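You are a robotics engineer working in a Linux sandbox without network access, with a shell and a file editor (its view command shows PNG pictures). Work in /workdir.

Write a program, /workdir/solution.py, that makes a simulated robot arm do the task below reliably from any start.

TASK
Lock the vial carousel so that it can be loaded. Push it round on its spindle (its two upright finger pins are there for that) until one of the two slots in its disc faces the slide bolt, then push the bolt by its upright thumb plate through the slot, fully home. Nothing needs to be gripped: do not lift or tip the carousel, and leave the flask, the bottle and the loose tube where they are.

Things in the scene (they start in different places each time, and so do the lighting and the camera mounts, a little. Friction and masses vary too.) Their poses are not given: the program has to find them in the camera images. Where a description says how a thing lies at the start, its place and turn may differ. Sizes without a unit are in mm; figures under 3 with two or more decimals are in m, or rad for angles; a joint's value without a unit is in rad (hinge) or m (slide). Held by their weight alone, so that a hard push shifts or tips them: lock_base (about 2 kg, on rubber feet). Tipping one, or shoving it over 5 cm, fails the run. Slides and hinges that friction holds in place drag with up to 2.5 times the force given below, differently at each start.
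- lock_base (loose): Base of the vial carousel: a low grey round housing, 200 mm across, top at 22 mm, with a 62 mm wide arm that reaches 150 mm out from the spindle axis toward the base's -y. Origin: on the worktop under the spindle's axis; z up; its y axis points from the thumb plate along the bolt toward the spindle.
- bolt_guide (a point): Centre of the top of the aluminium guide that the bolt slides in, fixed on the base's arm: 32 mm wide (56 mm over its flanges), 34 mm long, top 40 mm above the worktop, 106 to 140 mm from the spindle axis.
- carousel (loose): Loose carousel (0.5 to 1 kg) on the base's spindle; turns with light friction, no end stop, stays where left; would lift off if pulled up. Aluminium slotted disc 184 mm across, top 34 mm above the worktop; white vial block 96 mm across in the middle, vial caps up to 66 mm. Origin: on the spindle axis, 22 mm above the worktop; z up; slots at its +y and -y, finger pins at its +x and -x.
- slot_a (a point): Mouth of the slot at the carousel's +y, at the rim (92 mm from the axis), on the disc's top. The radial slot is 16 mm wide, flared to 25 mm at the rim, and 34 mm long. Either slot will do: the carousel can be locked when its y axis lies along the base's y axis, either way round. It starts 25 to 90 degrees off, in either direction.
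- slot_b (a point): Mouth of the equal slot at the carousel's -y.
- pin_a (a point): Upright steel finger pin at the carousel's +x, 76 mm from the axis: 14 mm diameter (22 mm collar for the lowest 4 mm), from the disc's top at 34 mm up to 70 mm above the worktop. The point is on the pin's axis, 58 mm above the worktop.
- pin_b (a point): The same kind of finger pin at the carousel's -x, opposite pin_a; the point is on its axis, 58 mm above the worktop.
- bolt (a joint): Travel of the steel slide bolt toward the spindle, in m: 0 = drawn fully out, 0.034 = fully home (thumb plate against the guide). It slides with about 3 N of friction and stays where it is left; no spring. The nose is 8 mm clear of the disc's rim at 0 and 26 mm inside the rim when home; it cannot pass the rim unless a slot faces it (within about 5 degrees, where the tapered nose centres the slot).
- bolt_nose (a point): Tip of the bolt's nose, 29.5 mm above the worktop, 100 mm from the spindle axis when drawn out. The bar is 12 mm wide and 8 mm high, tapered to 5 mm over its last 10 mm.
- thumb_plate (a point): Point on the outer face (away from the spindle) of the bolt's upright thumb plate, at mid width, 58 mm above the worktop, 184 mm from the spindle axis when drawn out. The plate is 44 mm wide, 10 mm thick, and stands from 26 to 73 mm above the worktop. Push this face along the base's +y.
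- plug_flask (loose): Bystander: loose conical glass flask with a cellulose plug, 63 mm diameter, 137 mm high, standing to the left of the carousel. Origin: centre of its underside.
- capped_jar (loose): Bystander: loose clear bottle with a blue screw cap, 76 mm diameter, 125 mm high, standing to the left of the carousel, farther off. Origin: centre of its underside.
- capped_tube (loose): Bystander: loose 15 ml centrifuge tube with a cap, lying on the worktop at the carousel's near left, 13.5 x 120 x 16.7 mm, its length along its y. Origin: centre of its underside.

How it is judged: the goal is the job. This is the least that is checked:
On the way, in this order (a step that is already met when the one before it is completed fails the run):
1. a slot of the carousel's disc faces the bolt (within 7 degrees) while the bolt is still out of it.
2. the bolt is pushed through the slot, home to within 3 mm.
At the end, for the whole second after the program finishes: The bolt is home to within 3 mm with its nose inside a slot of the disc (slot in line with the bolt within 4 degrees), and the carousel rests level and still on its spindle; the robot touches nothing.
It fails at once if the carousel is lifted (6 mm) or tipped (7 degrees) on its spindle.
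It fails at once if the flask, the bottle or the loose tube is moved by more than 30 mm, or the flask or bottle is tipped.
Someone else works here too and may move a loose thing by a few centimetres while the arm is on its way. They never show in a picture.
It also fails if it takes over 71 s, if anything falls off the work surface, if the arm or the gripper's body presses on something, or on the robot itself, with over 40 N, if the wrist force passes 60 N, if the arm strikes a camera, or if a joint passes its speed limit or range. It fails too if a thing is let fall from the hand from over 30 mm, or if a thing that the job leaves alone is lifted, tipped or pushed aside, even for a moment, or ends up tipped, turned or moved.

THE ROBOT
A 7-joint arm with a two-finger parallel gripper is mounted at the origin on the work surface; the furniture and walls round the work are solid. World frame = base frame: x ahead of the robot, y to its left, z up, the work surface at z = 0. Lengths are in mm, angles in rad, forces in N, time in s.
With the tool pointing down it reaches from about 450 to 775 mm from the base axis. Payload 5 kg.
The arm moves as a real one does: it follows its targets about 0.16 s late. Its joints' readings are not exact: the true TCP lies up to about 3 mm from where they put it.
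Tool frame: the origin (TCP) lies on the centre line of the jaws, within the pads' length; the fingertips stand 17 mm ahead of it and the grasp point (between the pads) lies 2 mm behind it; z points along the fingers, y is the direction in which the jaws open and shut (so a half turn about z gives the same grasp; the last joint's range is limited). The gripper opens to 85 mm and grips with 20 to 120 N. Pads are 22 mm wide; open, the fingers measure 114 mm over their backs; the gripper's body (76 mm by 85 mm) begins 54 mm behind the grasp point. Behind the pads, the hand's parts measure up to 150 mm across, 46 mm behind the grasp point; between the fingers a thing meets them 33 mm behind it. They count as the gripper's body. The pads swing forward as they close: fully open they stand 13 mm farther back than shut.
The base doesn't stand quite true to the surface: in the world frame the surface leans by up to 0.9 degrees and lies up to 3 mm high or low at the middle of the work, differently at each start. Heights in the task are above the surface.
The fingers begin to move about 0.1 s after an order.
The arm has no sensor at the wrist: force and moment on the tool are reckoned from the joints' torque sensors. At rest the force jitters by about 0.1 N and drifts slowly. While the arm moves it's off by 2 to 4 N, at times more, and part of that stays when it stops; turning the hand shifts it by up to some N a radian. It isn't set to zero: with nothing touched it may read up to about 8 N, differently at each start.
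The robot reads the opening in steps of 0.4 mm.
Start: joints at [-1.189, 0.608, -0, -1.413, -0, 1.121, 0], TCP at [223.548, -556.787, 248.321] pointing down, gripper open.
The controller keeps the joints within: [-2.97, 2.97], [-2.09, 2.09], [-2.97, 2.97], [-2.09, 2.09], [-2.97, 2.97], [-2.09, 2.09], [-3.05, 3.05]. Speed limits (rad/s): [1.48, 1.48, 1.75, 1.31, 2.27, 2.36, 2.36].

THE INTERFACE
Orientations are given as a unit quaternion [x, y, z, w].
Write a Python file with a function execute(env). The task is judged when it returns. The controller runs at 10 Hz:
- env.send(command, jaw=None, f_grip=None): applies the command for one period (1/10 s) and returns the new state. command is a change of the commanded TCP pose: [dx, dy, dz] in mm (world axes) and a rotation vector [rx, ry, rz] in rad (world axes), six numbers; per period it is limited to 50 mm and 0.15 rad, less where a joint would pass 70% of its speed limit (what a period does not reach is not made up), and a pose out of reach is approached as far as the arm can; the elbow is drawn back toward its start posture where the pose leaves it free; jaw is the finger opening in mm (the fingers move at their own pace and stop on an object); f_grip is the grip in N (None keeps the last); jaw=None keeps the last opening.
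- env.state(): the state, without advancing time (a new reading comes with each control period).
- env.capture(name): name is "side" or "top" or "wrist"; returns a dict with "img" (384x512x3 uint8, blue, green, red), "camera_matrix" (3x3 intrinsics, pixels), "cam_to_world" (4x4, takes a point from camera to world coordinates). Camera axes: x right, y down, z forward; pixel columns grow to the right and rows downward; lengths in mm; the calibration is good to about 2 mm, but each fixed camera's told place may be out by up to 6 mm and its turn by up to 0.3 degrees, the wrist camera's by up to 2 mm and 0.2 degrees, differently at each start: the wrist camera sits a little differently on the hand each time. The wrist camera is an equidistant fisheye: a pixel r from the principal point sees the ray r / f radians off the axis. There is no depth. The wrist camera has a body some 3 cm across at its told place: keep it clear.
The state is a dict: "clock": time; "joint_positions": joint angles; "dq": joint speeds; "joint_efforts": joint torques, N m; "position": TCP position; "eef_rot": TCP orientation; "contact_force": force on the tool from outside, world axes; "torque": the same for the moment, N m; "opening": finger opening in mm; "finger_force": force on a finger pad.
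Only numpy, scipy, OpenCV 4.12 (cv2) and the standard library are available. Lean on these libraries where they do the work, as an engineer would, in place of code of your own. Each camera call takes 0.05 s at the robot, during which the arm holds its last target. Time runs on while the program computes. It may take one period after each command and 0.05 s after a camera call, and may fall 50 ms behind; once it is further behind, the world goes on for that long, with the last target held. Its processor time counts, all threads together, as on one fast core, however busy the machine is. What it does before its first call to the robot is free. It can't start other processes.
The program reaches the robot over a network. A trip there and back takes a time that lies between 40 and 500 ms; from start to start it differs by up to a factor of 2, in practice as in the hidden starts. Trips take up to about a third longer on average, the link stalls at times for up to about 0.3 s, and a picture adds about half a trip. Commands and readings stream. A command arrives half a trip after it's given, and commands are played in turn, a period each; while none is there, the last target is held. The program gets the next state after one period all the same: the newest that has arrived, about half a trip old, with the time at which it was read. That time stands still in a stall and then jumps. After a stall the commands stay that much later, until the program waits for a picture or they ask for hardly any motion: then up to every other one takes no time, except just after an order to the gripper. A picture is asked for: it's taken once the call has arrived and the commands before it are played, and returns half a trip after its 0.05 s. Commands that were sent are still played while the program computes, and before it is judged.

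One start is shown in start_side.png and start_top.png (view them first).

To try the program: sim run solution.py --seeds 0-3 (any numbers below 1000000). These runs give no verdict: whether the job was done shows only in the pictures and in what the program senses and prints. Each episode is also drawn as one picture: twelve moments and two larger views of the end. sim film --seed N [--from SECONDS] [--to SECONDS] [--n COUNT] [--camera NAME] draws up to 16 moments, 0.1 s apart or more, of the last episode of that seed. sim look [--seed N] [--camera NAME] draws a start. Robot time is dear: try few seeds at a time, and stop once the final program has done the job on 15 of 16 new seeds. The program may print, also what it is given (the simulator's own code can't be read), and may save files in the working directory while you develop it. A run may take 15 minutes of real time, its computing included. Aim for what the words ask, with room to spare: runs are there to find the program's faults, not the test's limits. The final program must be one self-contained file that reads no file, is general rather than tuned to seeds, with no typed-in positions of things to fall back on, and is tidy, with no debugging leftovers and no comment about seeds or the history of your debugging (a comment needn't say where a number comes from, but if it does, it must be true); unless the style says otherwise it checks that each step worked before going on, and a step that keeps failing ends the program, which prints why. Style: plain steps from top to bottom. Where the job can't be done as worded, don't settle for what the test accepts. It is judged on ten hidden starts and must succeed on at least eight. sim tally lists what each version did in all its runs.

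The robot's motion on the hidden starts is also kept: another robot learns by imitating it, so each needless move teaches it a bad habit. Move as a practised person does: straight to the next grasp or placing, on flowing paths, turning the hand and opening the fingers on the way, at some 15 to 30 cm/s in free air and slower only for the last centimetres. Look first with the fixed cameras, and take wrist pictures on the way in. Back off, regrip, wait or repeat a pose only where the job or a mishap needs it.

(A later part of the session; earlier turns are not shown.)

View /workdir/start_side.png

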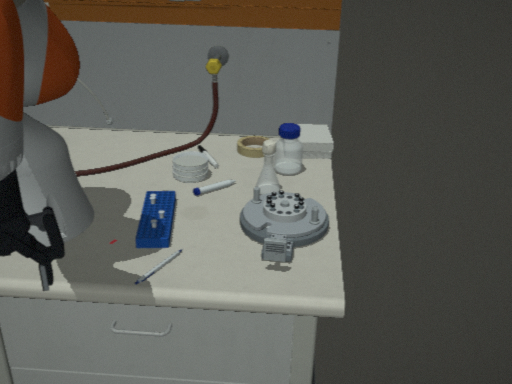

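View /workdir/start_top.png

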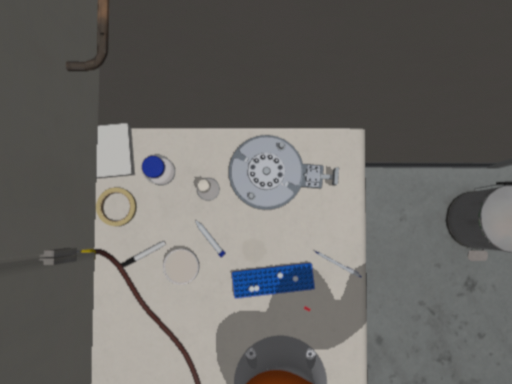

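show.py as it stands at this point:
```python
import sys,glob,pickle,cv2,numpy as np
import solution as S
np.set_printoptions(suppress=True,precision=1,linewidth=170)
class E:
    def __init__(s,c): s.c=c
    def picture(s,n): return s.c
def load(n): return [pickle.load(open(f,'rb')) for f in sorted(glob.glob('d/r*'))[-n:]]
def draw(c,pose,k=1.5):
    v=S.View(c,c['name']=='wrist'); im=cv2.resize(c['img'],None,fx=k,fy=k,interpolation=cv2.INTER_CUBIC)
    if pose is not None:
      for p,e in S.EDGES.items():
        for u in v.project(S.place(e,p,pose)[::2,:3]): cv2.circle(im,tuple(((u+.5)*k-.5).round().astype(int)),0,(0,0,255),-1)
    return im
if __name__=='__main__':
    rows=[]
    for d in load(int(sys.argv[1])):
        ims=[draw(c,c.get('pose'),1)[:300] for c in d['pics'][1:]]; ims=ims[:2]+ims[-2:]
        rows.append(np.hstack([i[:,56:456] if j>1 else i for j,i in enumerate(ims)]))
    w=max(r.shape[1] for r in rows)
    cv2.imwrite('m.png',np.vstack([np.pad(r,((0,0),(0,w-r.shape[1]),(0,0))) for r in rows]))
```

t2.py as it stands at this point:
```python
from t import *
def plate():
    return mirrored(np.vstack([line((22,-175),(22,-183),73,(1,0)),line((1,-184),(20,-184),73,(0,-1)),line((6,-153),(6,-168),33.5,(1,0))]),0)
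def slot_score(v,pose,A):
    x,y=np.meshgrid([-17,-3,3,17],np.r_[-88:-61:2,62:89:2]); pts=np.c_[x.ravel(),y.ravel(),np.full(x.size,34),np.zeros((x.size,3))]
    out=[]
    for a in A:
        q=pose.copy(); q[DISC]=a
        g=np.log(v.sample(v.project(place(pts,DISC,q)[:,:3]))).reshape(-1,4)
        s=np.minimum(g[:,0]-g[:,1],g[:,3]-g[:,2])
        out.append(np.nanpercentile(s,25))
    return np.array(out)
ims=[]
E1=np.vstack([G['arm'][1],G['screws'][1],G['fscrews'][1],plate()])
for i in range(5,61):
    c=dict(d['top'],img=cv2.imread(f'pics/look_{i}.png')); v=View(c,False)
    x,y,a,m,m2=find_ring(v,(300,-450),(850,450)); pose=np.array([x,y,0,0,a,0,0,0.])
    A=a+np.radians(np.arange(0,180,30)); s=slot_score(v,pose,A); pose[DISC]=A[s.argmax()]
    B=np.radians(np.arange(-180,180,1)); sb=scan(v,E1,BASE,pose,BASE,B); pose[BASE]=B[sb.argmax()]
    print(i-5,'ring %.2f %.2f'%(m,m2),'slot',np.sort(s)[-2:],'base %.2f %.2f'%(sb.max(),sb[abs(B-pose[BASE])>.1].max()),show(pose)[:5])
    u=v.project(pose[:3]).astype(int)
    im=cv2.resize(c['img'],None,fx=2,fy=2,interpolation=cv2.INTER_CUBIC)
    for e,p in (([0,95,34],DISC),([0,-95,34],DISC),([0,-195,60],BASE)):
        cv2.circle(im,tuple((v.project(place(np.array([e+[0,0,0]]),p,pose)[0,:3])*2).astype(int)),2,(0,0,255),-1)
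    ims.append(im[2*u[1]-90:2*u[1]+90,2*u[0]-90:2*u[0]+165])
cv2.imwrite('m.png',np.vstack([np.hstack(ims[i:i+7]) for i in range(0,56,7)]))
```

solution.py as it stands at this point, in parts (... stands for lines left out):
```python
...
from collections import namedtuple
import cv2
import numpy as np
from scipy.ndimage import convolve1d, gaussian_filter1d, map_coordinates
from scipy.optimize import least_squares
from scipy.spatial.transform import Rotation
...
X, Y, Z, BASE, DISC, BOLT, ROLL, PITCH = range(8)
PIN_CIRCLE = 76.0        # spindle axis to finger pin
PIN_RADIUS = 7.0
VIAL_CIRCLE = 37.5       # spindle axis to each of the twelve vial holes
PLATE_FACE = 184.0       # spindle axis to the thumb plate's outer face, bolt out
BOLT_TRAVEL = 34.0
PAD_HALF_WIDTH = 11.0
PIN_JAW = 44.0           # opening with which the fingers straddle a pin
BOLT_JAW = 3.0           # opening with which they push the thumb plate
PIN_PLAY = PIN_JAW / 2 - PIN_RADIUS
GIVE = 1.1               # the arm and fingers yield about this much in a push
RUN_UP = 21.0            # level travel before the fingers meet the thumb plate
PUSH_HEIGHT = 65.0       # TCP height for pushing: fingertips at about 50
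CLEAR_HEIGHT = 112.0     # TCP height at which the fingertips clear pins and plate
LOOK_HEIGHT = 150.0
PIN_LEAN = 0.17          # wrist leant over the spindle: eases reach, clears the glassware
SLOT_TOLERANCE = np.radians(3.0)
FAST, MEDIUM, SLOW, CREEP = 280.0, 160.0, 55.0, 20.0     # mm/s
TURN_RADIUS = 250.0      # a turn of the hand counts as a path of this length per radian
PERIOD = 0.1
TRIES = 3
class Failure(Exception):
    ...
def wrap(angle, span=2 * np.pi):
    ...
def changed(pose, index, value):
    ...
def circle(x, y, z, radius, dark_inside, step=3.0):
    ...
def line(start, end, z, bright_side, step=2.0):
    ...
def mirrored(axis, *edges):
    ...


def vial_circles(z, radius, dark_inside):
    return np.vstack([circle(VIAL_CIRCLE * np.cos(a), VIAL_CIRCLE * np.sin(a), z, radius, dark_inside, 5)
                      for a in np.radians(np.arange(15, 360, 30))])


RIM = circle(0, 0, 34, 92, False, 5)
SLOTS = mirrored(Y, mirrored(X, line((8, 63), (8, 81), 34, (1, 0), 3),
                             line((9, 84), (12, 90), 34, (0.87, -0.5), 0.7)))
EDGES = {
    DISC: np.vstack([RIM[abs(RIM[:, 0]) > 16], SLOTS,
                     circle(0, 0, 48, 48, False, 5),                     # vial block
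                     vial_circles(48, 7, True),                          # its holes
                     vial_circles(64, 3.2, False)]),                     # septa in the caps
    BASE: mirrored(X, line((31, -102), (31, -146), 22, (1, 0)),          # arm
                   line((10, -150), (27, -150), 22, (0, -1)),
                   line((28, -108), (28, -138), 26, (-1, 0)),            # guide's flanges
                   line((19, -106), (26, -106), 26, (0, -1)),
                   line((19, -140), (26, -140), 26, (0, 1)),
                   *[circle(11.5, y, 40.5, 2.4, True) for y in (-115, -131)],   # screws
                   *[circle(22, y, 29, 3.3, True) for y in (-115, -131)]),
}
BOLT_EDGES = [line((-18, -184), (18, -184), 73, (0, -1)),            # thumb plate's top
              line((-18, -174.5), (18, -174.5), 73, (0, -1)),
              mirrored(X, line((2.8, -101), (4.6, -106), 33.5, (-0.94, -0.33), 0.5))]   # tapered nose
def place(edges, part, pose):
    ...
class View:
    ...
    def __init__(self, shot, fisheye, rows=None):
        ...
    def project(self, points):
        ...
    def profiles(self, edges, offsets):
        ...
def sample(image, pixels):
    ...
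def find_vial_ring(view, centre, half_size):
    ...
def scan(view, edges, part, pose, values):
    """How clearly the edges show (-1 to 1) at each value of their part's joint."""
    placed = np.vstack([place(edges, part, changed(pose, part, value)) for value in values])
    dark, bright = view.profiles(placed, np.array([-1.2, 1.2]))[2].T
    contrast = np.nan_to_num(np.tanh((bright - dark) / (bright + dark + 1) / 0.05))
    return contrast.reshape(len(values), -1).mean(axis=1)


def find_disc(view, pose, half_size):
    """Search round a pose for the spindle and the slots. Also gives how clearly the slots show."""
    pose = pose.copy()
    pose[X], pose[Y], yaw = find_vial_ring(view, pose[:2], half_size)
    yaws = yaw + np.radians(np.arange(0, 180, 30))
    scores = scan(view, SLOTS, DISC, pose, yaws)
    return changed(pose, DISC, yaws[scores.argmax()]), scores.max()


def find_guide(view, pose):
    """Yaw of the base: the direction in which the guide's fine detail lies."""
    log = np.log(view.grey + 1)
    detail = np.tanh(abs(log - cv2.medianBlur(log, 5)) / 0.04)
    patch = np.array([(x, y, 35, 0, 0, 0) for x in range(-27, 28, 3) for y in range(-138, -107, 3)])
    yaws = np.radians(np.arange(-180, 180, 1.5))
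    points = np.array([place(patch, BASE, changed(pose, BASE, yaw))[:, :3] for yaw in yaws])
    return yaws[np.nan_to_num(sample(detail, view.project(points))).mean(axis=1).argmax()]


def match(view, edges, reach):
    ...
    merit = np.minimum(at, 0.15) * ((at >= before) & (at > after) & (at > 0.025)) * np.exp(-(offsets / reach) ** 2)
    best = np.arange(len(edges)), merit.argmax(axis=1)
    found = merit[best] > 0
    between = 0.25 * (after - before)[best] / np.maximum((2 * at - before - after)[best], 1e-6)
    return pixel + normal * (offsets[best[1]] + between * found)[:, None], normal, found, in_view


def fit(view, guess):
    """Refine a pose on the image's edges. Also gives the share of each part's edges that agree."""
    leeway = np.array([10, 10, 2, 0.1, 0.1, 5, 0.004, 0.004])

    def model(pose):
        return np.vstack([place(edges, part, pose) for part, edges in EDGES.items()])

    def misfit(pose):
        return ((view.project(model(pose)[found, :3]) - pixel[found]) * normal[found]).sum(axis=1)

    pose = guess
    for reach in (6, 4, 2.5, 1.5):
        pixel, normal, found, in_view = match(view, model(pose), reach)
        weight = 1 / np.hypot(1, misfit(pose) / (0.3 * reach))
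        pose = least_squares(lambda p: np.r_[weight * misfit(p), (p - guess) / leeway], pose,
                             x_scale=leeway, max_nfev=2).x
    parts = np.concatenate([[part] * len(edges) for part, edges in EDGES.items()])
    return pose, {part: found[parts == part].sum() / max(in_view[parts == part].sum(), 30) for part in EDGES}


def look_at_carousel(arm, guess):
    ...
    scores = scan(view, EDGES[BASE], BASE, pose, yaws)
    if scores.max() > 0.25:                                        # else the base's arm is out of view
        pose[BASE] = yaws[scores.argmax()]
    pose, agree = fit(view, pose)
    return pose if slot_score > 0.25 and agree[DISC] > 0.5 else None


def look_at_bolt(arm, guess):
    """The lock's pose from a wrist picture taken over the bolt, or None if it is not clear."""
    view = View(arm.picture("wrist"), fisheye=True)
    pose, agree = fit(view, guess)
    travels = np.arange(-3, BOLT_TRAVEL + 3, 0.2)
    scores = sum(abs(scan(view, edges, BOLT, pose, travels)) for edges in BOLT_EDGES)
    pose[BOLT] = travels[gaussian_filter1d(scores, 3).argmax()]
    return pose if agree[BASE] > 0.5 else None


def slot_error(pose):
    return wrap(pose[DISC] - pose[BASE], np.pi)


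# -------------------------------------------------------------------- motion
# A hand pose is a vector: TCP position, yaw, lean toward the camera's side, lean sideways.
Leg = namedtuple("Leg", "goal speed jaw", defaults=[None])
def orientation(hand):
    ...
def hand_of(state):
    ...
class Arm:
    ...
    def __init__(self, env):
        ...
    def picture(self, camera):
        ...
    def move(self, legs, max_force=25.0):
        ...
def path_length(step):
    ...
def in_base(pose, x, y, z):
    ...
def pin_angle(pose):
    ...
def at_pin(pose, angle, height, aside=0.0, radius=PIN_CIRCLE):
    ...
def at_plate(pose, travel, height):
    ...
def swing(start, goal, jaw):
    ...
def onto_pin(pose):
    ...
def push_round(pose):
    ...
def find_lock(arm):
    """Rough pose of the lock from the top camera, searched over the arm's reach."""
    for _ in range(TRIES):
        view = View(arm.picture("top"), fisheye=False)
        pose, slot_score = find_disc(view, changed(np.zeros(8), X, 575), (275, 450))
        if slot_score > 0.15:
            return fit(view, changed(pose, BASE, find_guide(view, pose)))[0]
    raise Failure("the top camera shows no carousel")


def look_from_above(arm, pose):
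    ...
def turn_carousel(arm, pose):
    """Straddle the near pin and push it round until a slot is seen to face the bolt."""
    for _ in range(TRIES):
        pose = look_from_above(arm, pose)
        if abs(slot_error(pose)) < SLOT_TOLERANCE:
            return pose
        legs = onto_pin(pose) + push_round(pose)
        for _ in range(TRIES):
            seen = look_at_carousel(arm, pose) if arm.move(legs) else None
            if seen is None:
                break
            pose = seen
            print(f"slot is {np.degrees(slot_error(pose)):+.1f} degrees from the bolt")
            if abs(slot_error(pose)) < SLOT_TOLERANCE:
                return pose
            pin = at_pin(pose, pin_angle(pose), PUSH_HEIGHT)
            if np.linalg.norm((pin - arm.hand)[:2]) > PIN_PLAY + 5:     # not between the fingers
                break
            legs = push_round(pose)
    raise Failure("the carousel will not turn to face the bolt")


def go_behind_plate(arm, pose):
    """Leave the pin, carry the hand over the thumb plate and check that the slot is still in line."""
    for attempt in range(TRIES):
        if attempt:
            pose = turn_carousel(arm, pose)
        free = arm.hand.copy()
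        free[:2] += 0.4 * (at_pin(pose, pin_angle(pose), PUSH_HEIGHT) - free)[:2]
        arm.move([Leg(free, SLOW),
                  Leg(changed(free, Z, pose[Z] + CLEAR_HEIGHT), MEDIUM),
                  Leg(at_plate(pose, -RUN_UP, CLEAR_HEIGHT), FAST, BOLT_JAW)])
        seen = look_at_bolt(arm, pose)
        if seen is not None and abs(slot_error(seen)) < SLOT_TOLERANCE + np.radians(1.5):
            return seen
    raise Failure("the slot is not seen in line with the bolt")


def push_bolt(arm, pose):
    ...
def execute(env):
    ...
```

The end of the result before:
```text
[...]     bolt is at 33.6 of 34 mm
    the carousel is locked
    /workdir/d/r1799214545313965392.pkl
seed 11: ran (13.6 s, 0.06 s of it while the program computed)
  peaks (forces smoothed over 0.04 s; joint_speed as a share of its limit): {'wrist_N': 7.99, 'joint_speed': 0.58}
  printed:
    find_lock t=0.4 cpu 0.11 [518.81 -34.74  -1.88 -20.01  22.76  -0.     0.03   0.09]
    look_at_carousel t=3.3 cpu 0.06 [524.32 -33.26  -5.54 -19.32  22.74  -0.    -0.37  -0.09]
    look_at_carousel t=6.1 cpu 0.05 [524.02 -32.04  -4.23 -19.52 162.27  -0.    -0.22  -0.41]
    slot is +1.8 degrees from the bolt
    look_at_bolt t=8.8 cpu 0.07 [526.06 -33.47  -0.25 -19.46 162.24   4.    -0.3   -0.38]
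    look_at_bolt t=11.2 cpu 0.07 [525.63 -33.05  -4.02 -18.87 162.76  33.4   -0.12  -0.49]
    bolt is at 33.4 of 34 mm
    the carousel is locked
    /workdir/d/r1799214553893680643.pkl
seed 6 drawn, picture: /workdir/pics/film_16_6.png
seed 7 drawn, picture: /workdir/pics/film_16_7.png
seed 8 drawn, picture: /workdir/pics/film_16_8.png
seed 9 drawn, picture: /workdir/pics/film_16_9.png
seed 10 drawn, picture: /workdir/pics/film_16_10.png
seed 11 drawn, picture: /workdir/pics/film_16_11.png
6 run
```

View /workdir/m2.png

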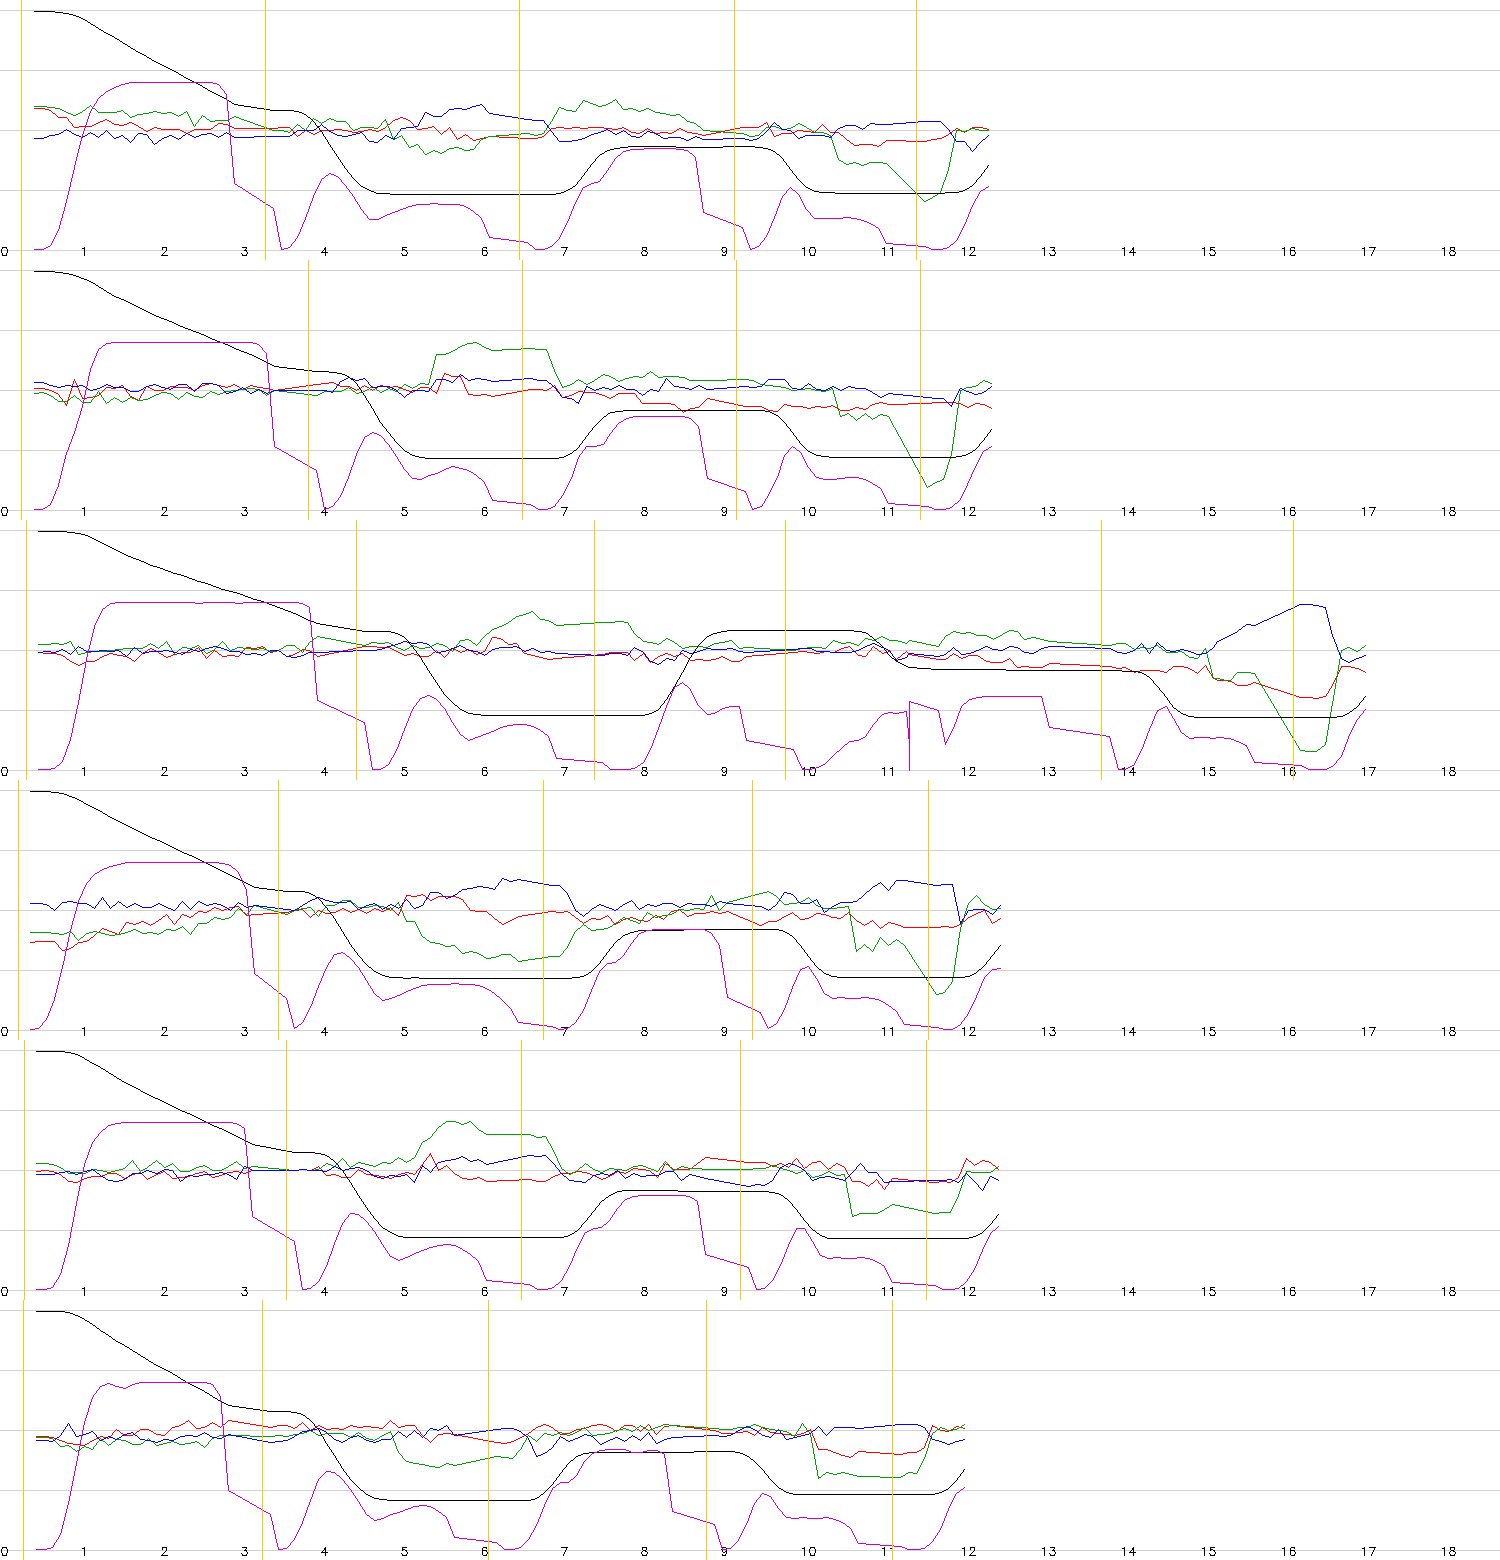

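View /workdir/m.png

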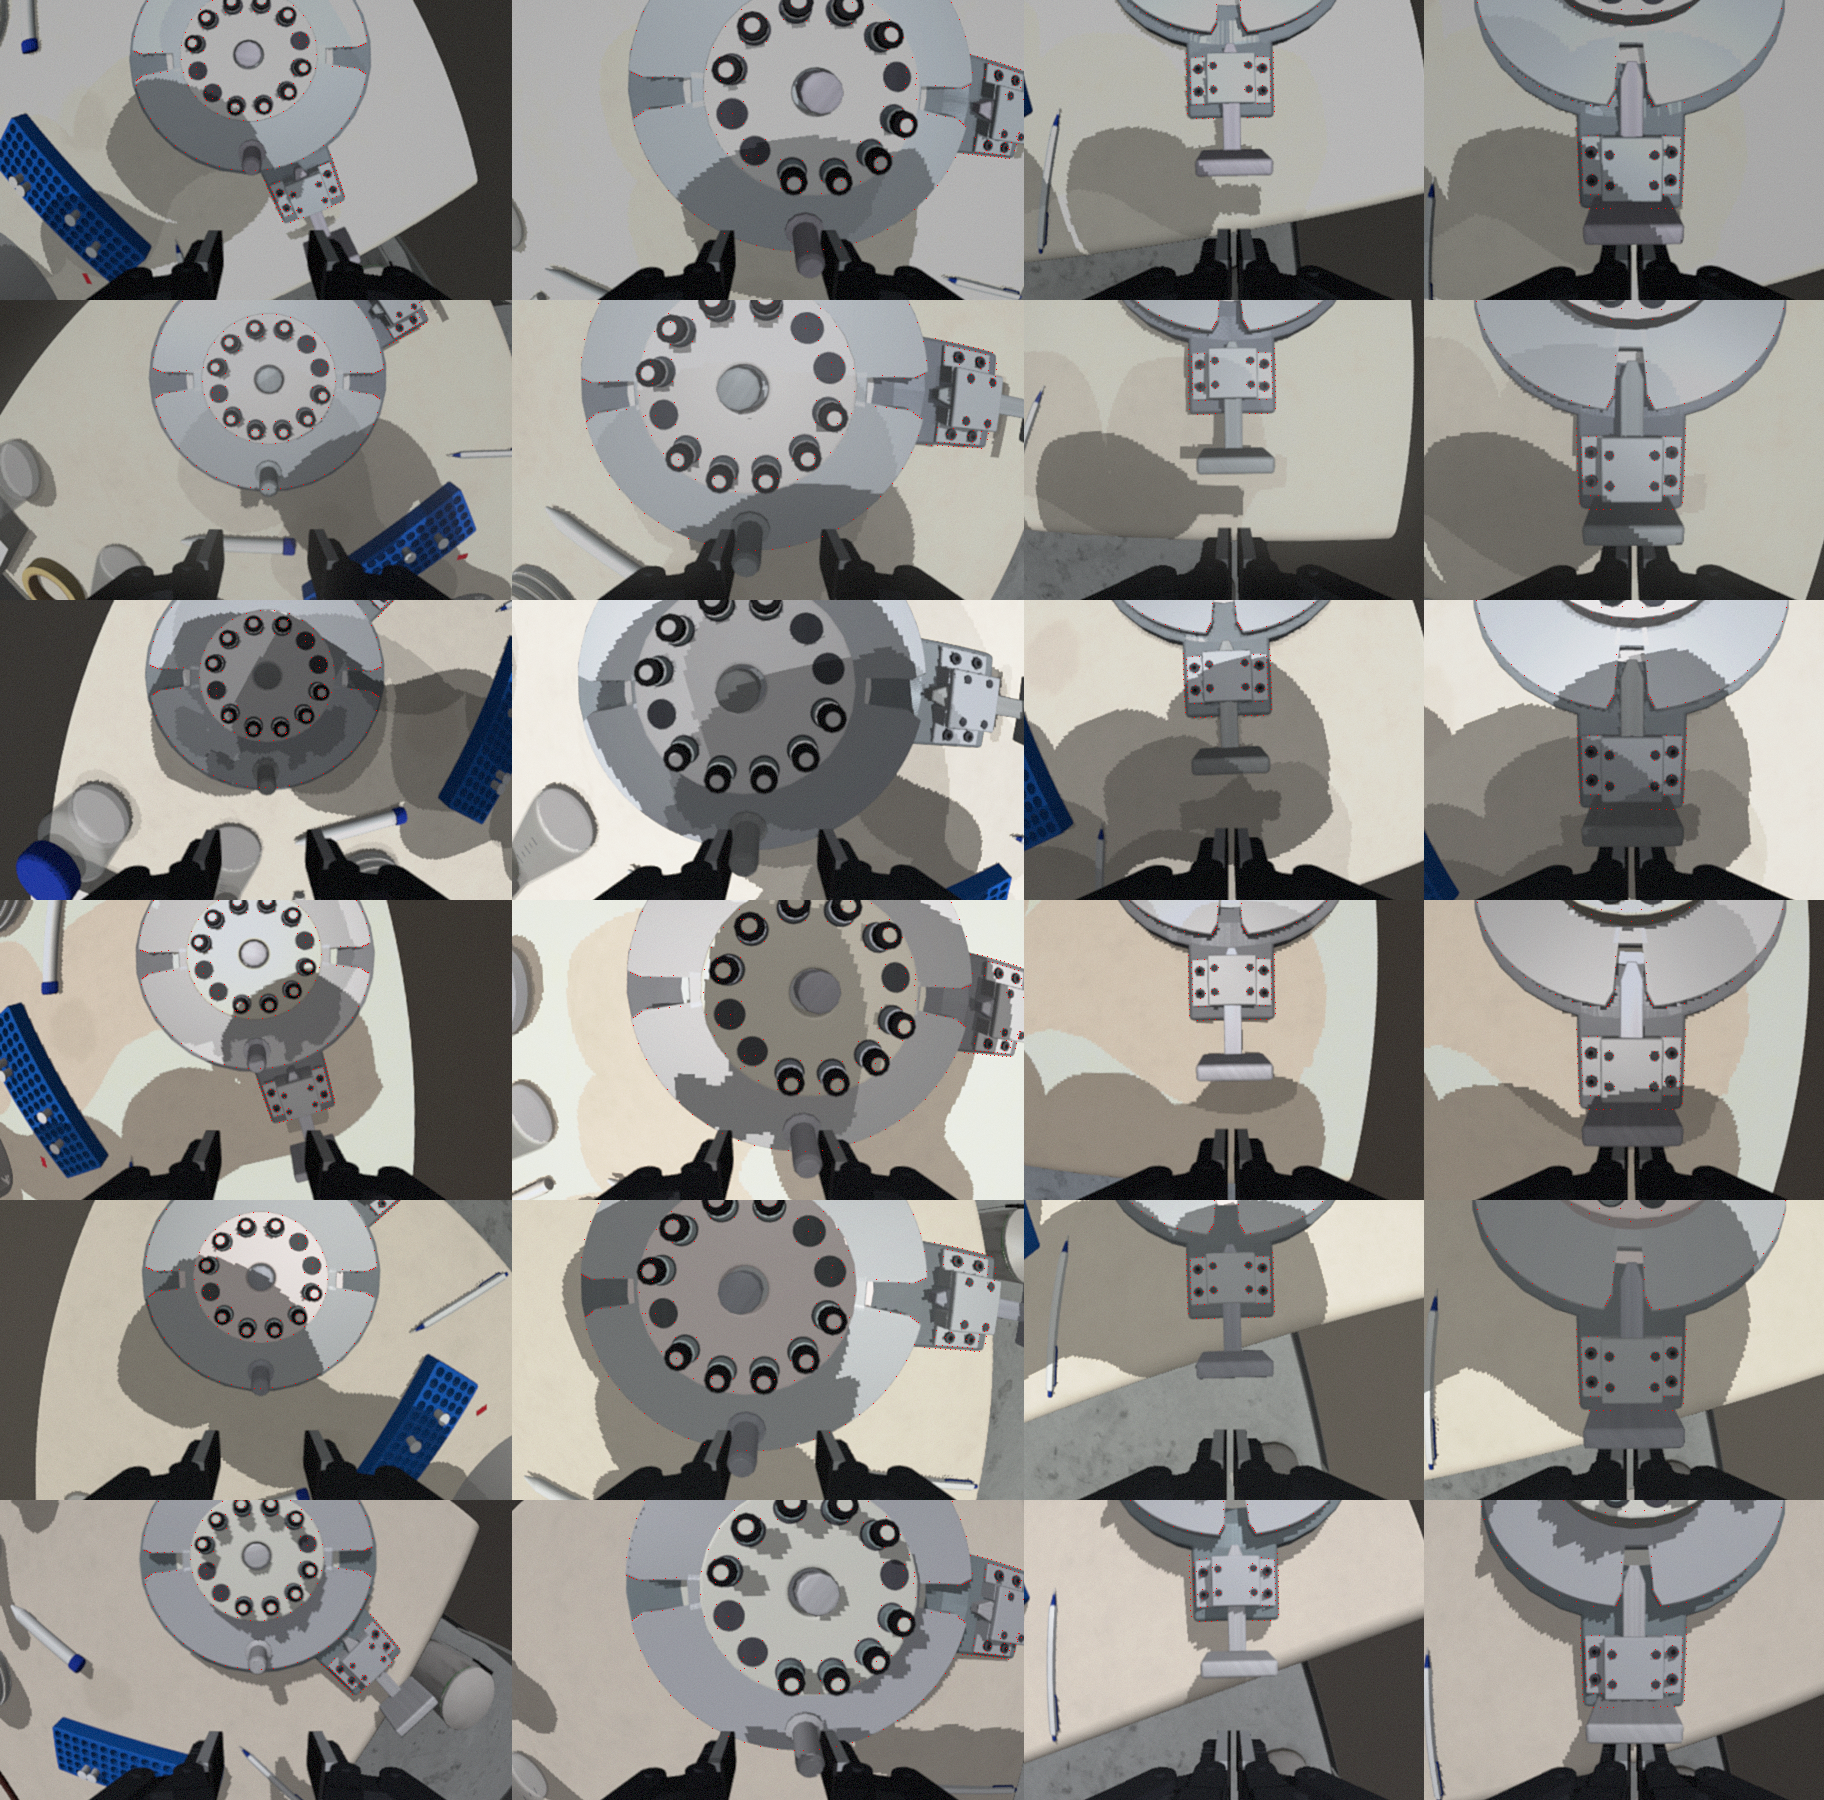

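```bash
cd /workdir; cat > t7.py <<'E'
from show import *
np.set_printoptions(precision=2)
k=np.array([1,1,1,57.3,57.3,1,57.3,57.3])
for d in load(13):
    for c in d['pics']:
        if c.get('fn')=='look_at_carousel':
            v=S.View(c,True,222); p,s=S.find_disc(v,c['guess'],(130,130)); print('%.2f'%s,(p*k)[:5],None if c['pose'] is None else (c['pose']*k)[:5],S.fit(v,p)[1])
E
python3 t7.py
```

```text
0.90 [526.   -42.     0.   -21.    99.97] [526.36 -41.23  -0.83 -21.    99.97] {4: np.float64(0.9086294416243654), 3: np.float64(0.0)}
0.60 [524.36 -43.23  -0.83 -21.   157.1 ] [525.39 -43.     0.45 -19.4  157.09] {4: np.float64(0.7138643067846607), 3: np.float64(0.29545454545454547)}
0.62 [525.39 -45.     0.45 -19.4  160.02] [525.11 -43.57   0.24 -19.35 160.03] {4: np.float64(0.7151335311572701), 3: np.float64(0.9204545454545454)}
0.96 [522.   112.     0.     6.    85.12] [522.37 111.74  -3.16   6.98  85.21] {4: np.float64(0.9114583333333334), 3: np.float64(0.9936305732484076)}
0.58 [522.37 113.74  -3.16   6.98   7.93] [521.74 112.89  -2.14   7.58   7.87] {4: np.float64(0.7011834319526628), 3: np.float64(0.9431818181818182)}
0.70 [530.    92.     0.   -18.    14.96] [528.89  92.87  -3.41 -17.47  14.72] {4: np.float64(0.9336734693877551), 3: np.float64(0.9829545454545454)}
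0.48 [528.89  90.87  -3.41 -17.47 -10.29] [528.64  92.81  -3.13 -17.3  -10.24] {4: np.float64(0.9422572178477691), 3: np.float64(0.9715909090909091)}
0.40 [528.64  92.81  -3.13 -17.3  164.03] [528.42  94.01  -2.05 -17.34 164.7 ] {4: np.float64(0.7337278106508875), 3: np.float64(0.9602272727272727)}
0.95 [530.94  32.91  -2.41 -18.59  29.97] [530.65  32.68  -2.3  -17.86  30.04] {4: np.float64(0.8907103825136612), 3: np.float64(0.9659090909090909)}
0.67 [530.65  32.68  -2.3  -17.86 162.69] [530.18  32.89  -0.99 -17.55 162.8 ] {4: np.float64(0.7202380952380952), 3: np.float64(0.9337748344370861)}
0.66 [521.43  -8.18  -2.16  -3.75  42.32] [522.46  -7.02  -4.89  -3.43  42.46] {4: np.float64(0.8898071625344353), 3: np.float64(0.9829545454545454)}
0.30 [522.46  -7.02  -4.89  -3.43  -3.43] [521.85  -7.23  -3.81  -3.29  -3.31] {4: np.float64(0.6309523809523809), 3: np.float64(0.9072847682119205)}
0.96 [515.66 138.38  -2.4  -12.32  18.92] [515.91 138.95  -4.16 -12.09  18.95] {4: np.float64(0.9192708333333334), 3: np.float64(0.9488636363636364)}
0.88 [515.91 138.95  -4.16 -12.09 -11.15] [515.51 138.92  -2.72 -12.03 -11.4 ] {4: np.float64(0.7313432835820896), 3: np.float64(0.9430379746835443)}
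0.90 [528.97  91.89  -1.15 -17.75  14.77] [528.81  92.84  -3.43 -17.44  14.74] {4: np.float64(0.9211195928753181), 3: np.float64(1.0)}
0.57 [528.81  92.84  -3.43 -17.44 163.69] [528.82  93.58  -2.05 -17.59 164.23] {4: np.float64(0.7731343283582089), 3: np.float64(0.9617834394904459)}
0.96 [507.74  21.61  -1.05  -9.86  58.52] [507.34  21.89   0.26  -9.42  58.53] {4: np.float64(0.9164345403899722), 3: np.float64(0.9882352941176471)}
0.65 [507.34  21.89   0.26  -9.42  -8.6 ] [506.49  21.33   1.17  -9.28  -8.83] {4: np.float64(0.7248520710059172), 3: np.float64(0.9281045751633987)}
0.94 [498.94  34.35  -2.08   0.68 146.36] [499.23  33.97  -3.61   2.07 146.23] {4: np.float64(0.9187817258883249), 3: np.float64(0.9425287356321839)}
0.80 [499.23  31.97  -3.61   2.07   1.34] [499.51  32.91  -2.14   2.33   1.38] {4: np.float64(0.7215568862275449), 3: np.float64(0.9431818181818182)}
0.89 [509.43 115.18  -1.34 -13.78 117.94] [509.94 116.1   -0.66 -13.47 118.  ] {4: np.float64(0.8979591836734694), 3: np.float64(0.6)}
0.12 [509.94 114.1   -0.66 -13.47 164.97] None {4: np.float64(0.6306306306306306), 3: np.float64(0.9375)}
0.58 [509.94 114.1   -0.66 -13.47 -14.22] [510.16 114.81  -0.67 -13.78 -14.32] {4: np.float64(0.9228650137741047), 3: np.float64(0.3333333333333333)}
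0.47 [537.64  76.89  -1.45   1.84  75.76] [538.01  78.46  -3.49   2.41  75.87] {4: np.float64(0.9192200557103064), 3: np.float64(0.9700598802395209)}
0.75 [538.01  78.46  -3.49   2.41   2.17] [537.21  78.41  -2.4    2.55   2.27] {4: np.float64(0.7345132743362832), 3: np.float64(0.9205298013245033)}
0.53 [491.63 -55.26  -3.23 -16.38 118.42] [490.14 -54.55  -3.21 -15.87 118.32] {4: np.float64(0.910941475826972), 3: np.float64(1.0)}
0.78 [490.14 -56.55  -3.21 -15.87 161.87] [489.6  -55.76  -1.93 -16.34 161.92] {4: np.float64(0.6895522388059702), 3: np.float64(0.9090909090909091)}
0.62 [522.81 -32.74  -1.88 -20.01  22.74] [524.32 -33.26  -5.54 -19.32  22.74] {4: np.float64(0.9366391184573003), 3: np.float64(0.9545454545454546)}
0.85 [524.32 -31.26  -5.54 -19.32 162.46] [524.02 -32.04  -4.23 -19.52 162.27] {4: np.float64(0.7470238095238095), 3: np.float64(0.8355263157894737)}
```

```bash
cd /workdir; cat > edit2.py <<'E'
s=open('solution.py').read()
def rep(a,b):
    global s
    assert s.count(a)==1,a
    s=s.replace(a,b)
def between(a,b,new):
    global s
    i=s.index(a); j=s.index(b,i) if b else len(s); s=s[:i]+new+s[j:]
between('RIM = circle','SLOTS =','''ROUND_EDGES = np.vstack([circle(0, 0, 34, 92, False, 5),                 # disc's rim
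                         circle(0, 0, 48, 48, False, 5),                 # vial block
                         vial_circles(48, 7, True),                      # its holes
                         vial_circles(64, 3.2, False)])                  # septa in the caps
''')
between('    DISC: np.vstack','    BASE: mirrored','    DISC: np.vstack([ROUND_EDGES, SLOTS]),\n')
between('def scan(','def find_disc','''def scan(view, edges, part, poses):
    """How clearly the edges show (-1 to 1) at each of the poses."""
    placed = np.vstack([place(edges, part, pose) for pose in poses])
    dark, bright = view.profiles(placed, np.array([-1.2, 1.2]))[2].T
    contrast = np.nan_to_num(np.tanh((bright - dark) / (bright + dark + 1) / 0.05))
    return contrast.reshape(len(poses), -1).mean(axis=1)


def best_of(view, edges, part, poses):
    scores = scan(view, edges, part, poses)
    return poses[scores.argmax()], scores.max()


''')
i=s.index('def find_disc'); j=s.index('def find_guide'); s=s[:i]+s[j:]
rep('def fit(view, guess):','def fit(view, guess, parts, height_leeway=2.0):')
rep('[10, 10, 2, 0.1','[10, 10, height_leeway, 0.1')
rep('for part, edges in EDGES.items()])\n\n    def misfit','for part, edges in parts.items()])\n\n    def misfit')
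between('    parts = np.concatenate','def slot_error','''    owner = np.concatenate([[part] * len(edges) for part, edges in parts.items()])
    return pose, {part: found[owner == part].sum() / max(in_view[owner == part].sum(), 30) for part in parts}


def find_disc(view, guess, half_size):
    """Search round a guess for the spindle and the slots. Also gives how clearly the slots show."""
    pose = guess.copy()
    pose[[X, Y, DISC]] = find_vial_ring(view, guess[:2], half_size)
    pose, _ = fit(view, pose, {DISC: ROUND_EDGES})
    yaws = pose[DISC] + np.radians(np.arange(0, 180, 30))
    return best_of(view, SLOTS, DISC, [changed(pose, DISC, yaw) for yaw in yaws])


def look_at_carousel(arm, guess):
    """The lock's pose from a wrist picture taken over the disc, or None if it is not clear."""
    view = View(arm.picture("wrist"), fisheye=True, rows=222)      # the hand fills the rows below
    pose, slot_score = find_disc(view, guess, (130, 130))
    yaws = pose[BASE] + np.radians(np.arange(-30, 30.1, 0.75))
    turned, score = best_of(view, EDGES[BASE], BASE, [changed(pose, BASE, yaw) for yaw in yaws])
    pose, agree = fit(view, turned if score > 0.25 else pose, EDGES)     # the guide may be out of view
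    return pose if slot_score > 0.25 and agree[DISC] > 0.5 else None


def look_at_bolt(arm, guess):
    """The lock's pose from a wrist picture taken over the bolt, or None if it is not clear."""
    view = View(arm.picture("wrist"), fisheye=True)
    shifts = np.arange(-9, 9.1, 1.5)
    shifted = [changed(guess, [X, Y], guess[:2] + (dx, dy)) for dx in shifts for dy in shifts]
    pose, _ = best_of(view, EDGES[BASE], BASE, shifted)
    pose, agree = fit(view, pose, EDGES, height_leeway=0.3)        # this view shows height poorly
    slid = [changed(pose, BOLT, travel) for travel in np.arange(-3, BOLT_TRAVEL + 3, 0.2)]
    scores = sum(abs(scan(view, edges, BOLT, slid)) for edges in BOLT_EDGES)
    return slid[gaussian_filter1d(scores, 3).argmax()] if agree[BASE] > 0.6 else None


''')
rep('find_guide(view, pose)))[0]','find_guide(view, pose)), EDGES)[0]')
rep('''            seen = look_at_carousel(arm, pose) if arm.move(legs) else None
            if seen is None:
''','''            if not arm.move(legs):
                break
            pose = changed(pose, DISC, pose[BASE])
            seen = look_at_carousel(arm, pose)
            if seen is None:
''')
open('solution.py','w').write(s)
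E
python3 edit2.py; cat > t8.py <<'E'
from show import *
import time
np.set_printoptions(precision=2)
k=np.array([1,1,1,57.3,57.3,1,57.3,57.3]); rng=np.random.default_rng(0)
f0=S.fit; b0=S.best_of; L=[]
def fit(*a,**kw): r=f0(*a,**kw); L.append(list(r[1].values())); return r
def bo(*a): r=b0(*a); L.append([r[1]]); return r
S.fit=fit; S.best_of=bo
for d in load(int(sys.argv[1])):
    p=S.find_lock(E(d['pics'][0])); print('top ',(p*k)[:5],np.concatenate(L[-2:]))
    for c in d['pics']:
        fn=c.get('fn')
        if fn in('look_at_carousel','look_at_bolt'):
            f=getattr(S,fn); t=time.process_time(); p=f(E(c),c['guess']); t=time.process_time()-t; sc=np.concatenate(L[-3:] if fn[-1]=='l' else L[-2:]); o=[]
            for _ in range(4):
                g=c['guess']+rng.uniform(-1,1,8)*(np.array([45,45,3,8,0,0,0,0]) if fn[-1]=='l' else np.array([5,5,1,1,1,0,0,0]))/k
                q=f(E(c),g); e=np.full(8,99.) if q is None else q-p; e[4]=S.wrap(e[4],np.pi); o.append(abs(e*k)[:6])
            bad=''
            if fn[-1]=='t': bad=[f(E(c),c['guess']+[30*np.cos(a),30*np.sin(a),0,0,0,0,0,0]) is None for a in (0,1.5,3,4.5)]
            print(fn[8:12],(p*k)[:6],sc,'dev',np.max(o,0),all(bad))
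# top camera on the uncalibrated looks
c0=pickle.load(open(sorted(glob.glob('d/q*'))[-1],'rb'))['top']; o=[]
for i in range(5,61):
    p=S.find_lock(E(dict(c0,img=cv2.imread(f'pics/look_{i}.png')))); o.append((p[3]*57.3,S.slot_error(p)*57.3,L[-2][0]))
print(np.array(o).T.round(2))
E
OMP_NUM_THREADS=1 python3 t8.py 13
```

```text
top  [532.35 -43.9   -3.17 -20.18  99.9 ] [0.87 0.81 0.85]
caro [526.41 -41.14  -0.97 -21.    99.96  -0.  ] [0.95 0.03 0.89 0.  ] dev [ 0.    0.01  0.01 10.03  0.    0.  ] True
caro [525.4  -42.98   0.61 -19.4  157.1   -0.  ] [0.79 0.6  0.7  0.91] dev [0.03 0.08 0.16 0.01 0.01 0.  ] True
caro [525.07 -43.43   0.38 -19.32 160.04  -0.  ] [0.84 0.79 0.7  0.92] dev [0.05 0.1  0.24 0.02 0.   0.  ] True
bolt [528.07 -42.31   0.16 -19.49 160.48   2.4 ] [0.88 0.91 0.92] dev [0.02 0.03 0.82 0.01 0.07 0.2 ] True
bolt [527.7  -42.7   -0.2  -19.39 160.59  32.8 ] [1.   0.78 1.  ] dev [0.06 0.08 0.8  0.02 0.03 0.2 ] True
top  [522.07 118.17  -4.91   6.31  85.29] [0.93 0.8  0.9 ]
caro [522.22 111.7   -3.28   7.01  85.21   0.  ] [0.95 0.89 0.9  0.99] dev [0.01 0.01 0.02 0.   0.   0.  ] True
caro [521.47 112.97  -1.4    7.67   7.92   0.  ] [0.57 0.92 0.67 0.95] dev [0.04 0.04 0.12 0.01 0.02 0.  ] True
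bolt [522.44 111.99  -2.18   7.35   6.86   1.4 ] [1.   0.89 0.99] dev [0.25 0.03 0.73 0.11 0.13 0.2 ] False
bolt [521.86 111.88  -2.55   7.61   7.29  32.8 ] [0.98 0.71 0.97] dev [0.17 0.12 0.76 0.08 0.11 0.2 ] True
top  [537.05  93.93  -2.61 -17.75  14.74] [0.9  0.82 0.76]
caro [528.94  92.92  -3.4  -17.48  14.72   0.  ] [0.96 0.93 0.92 0.97] dev [0. 0. 0. 0. 0. 0.] True
caro [528.64  92.92  -3.19 -17.29 -10.25   0.56] [0.97 0.84 0.92 0.95] dev [0.02 0.   0.02 0.   0.   0.  ] True
caro [528.37  94.15  -1.88 -17.31 164.75   0.37] [0.84 0.96 0.74 0.95] dev [0.05 0.06 0.06 0.03 0.02 0.  ] True
bolt [531.96  92.27  -2.21 -17.87 163.83   1.4 ] [0.92 0.62 0.99] dev [1.27 0.47 0.87 0.6  0.94 0.2 ] True
bolt [531.2   92.59  -2.8  -17.49 164.31  33.2 ] [0.98 0.56 0.98] dev [1.16 0.48 0.96 0.58 0.64 0.4 ] True
top  [527.07  32.76  -4.71 -18.58  29.9 ] [0.87 0.73 0.88]
caro [530.53  32.69  -2.41 -17.83  30.04  -0.  ] [0.96 0.9  0.87 0.98] dev [0.01 0.   0.01 0.   0.   0.  ] True
caro [530.09  32.98  -0.44 -17.47 162.8   -0.  ] [0.47 0.62 0.69 0.94] dev [0.04 0.16 0.06 0.04 0.03 0.  ] True
bolt [530.91  33.69  -1.03 -17.65 162.2    2.2 ] [0.97 0.49 1.  ] dev [0.94 0.3  0.92 0.45 0.47 0.2 ] True
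bolt [531.14  33.66  -1.39 -17.76 162.04  33.6 ] [0.89 0.35 0.94] dev [0.79 0.42 0.54 0.41 0.49 0.2 ] True
top  [523.54 -14.3   -3.96  -3.69  42.57] [0.92 0.74 0.91]
caro [522.6   -7.    -4.87  -3.45  42.46   0.  ] [0.83 0.77 0.88 0.98] dev [0.   0.   0.01 0.   0.   0.  ] True
caro [521.55  -7.2   -3.3   -3.21  -3.41  -0.  ] [0.36 0.63 0.66 0.94] dev [0.02 0.09 0.13 0.04 0.02 0.  ] True
bolt [524.01  -6.23  -3.86  -3.81  -4.23   1.8 ] [0.99 0.65 1.  ] dev [0.37 0.03 0.55 0.16 0.33 0.2 ] True
bolt [523.59  -6.31  -4.21  -3.64  -4.08  33.4 ] [0.89 0.39 0.91] dev [0.19 0.14 0.82 0.09 0.61 0.2 ] True
top  [515.74 138.42  -4.48 -12.33  18.91] [0.95 0.71 0.89]
caro [515.93 139.04  -4.09 -12.09  18.96  -0.  ] [0.96 0.9  0.9  0.95] dev [0.01 0.   0.01 0.   0.   0.  ] True
caro [515.39 138.92  -2.35 -11.99 -11.43  -0.  ] [0.82 0.82 0.7  0.95] dev [0.09 0.13 0.24 0.03 0.02 0.  ] True
bolt [516.96 141.46  -2.8  -12.29 -11.96   0.  ] [1.   0.64 1.  ] dev [0.16 0.05 0.8  0.07 0.16 0.2 ] False
bolt [515.81 142.63  -3.53 -11.78 -11.05  33.4 ] [0.9  0.34 0.94] dev [0.64 0.46 0.72 0.29 0.68 0.2 ] True
top  [537.05  93.93  -2.61 -17.75  14.74] [0.9  0.82 0.76]
caro [528.92  92.9   -3.36 -17.47  14.74  -0.  ] [0.96 0.95 0.9  1.  ] dev [0.01 0.   0.01 0.   0.   0.  ] True
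caro [528.79  93.56  -1.87 -17.57 164.22  -0.  ] [0.8  0.79 0.74 0.94] dev [0.06 0.05 0.06 0.03 0.01 0.  ] True
bolt [531.8   92.36  -2.22 -17.79 163.54   1.4 ] [0.94 0.54 0.99] dev [1.27 0.47 0.18 0.62 0.88 0.  ] True
bolt [530.22  92.93  -2.83 -17.12 164.64  34.  ] [0.91 0.45 0.9 ] dev [0.59 0.69 0.47 0.23 0.53 0.8 ] True
top  [509.77  17.6   -2.64 -10.1   58.65] [0.87 0.71 0.86]
caro [507.23  21.89   0.19  -9.4   58.54  -0.  ] [0.97 0.92 0.9  0.99] dev [0.   0.   0.01 0.   0.   0.  ] True
caro [506.34  21.42   1.81  -9.22  -8.87   0.  ] [0.7  0.74 0.72 0.96] dev [0.06 0.24 0.19 0.03 0.04 0.  ] True
bolt [508.24  22.34   1.23  -9.49  -9.66   1.6 ] [1.   0.62 0.99] dev [0.32 0.07 0.75 0.13 0.21 0.2 ] True
bolt [508.19  22.38   1.75  -9.45  -9.76  33.8 ] [0.91 0.36 0.94] dev [1.15 0.11 0.7  0.52 0.64 0.2 ] True
top  [509.01  36.25  -4.06   1.07 146.19] [0.97 0.74 0.86]
caro [499.21  33.95  -3.66   2.07 146.23   0.  ] [0.97 0.45 0.9  0.92] dev [0.   0.   0.01 0.01 0.   0.  ] True
caro [499.46  33.11  -1.64   2.34   1.42   0.  ] [0.76 0.7  0.68 0.94] dev [0.03 0.02 0.05 0.01 0.01 0.  ] True
bolt [501.36  36.22  -2.19   2.24   1.78   0.2 ] [0.97 0.91 0.99] dev [0.03 0.01 0.41 0.02 0.03 0.2 ] False
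bolt [500.95  35.81  -2.22   2.32   1.88  34.  ] [0.9  0.76 0.93] dev [0.01 0.14 0.59 0.01 0.01 0.2 ] True
top  [513.53 115.22  -3.3  -13.72 118.09] [0.95 0.72 0.89]
caro [510.04 116.27  -0.72 -13.54 117.99   0.  ] [0.95 0.13 0.88 0.6 ] dev [0.01 0.04 0.07 4.58 0.   0.  ] True
Traceback (most recent call last):
  File "/workdir/t8.py", line 20, in <module>
    print(fn[8:12],(p*k)[:6],sc,'dev',np.max(o,0),all(bad))
                    ~^~
TypeError: unsupported operand type(s) for *: 'NoneType' and 'float'
```

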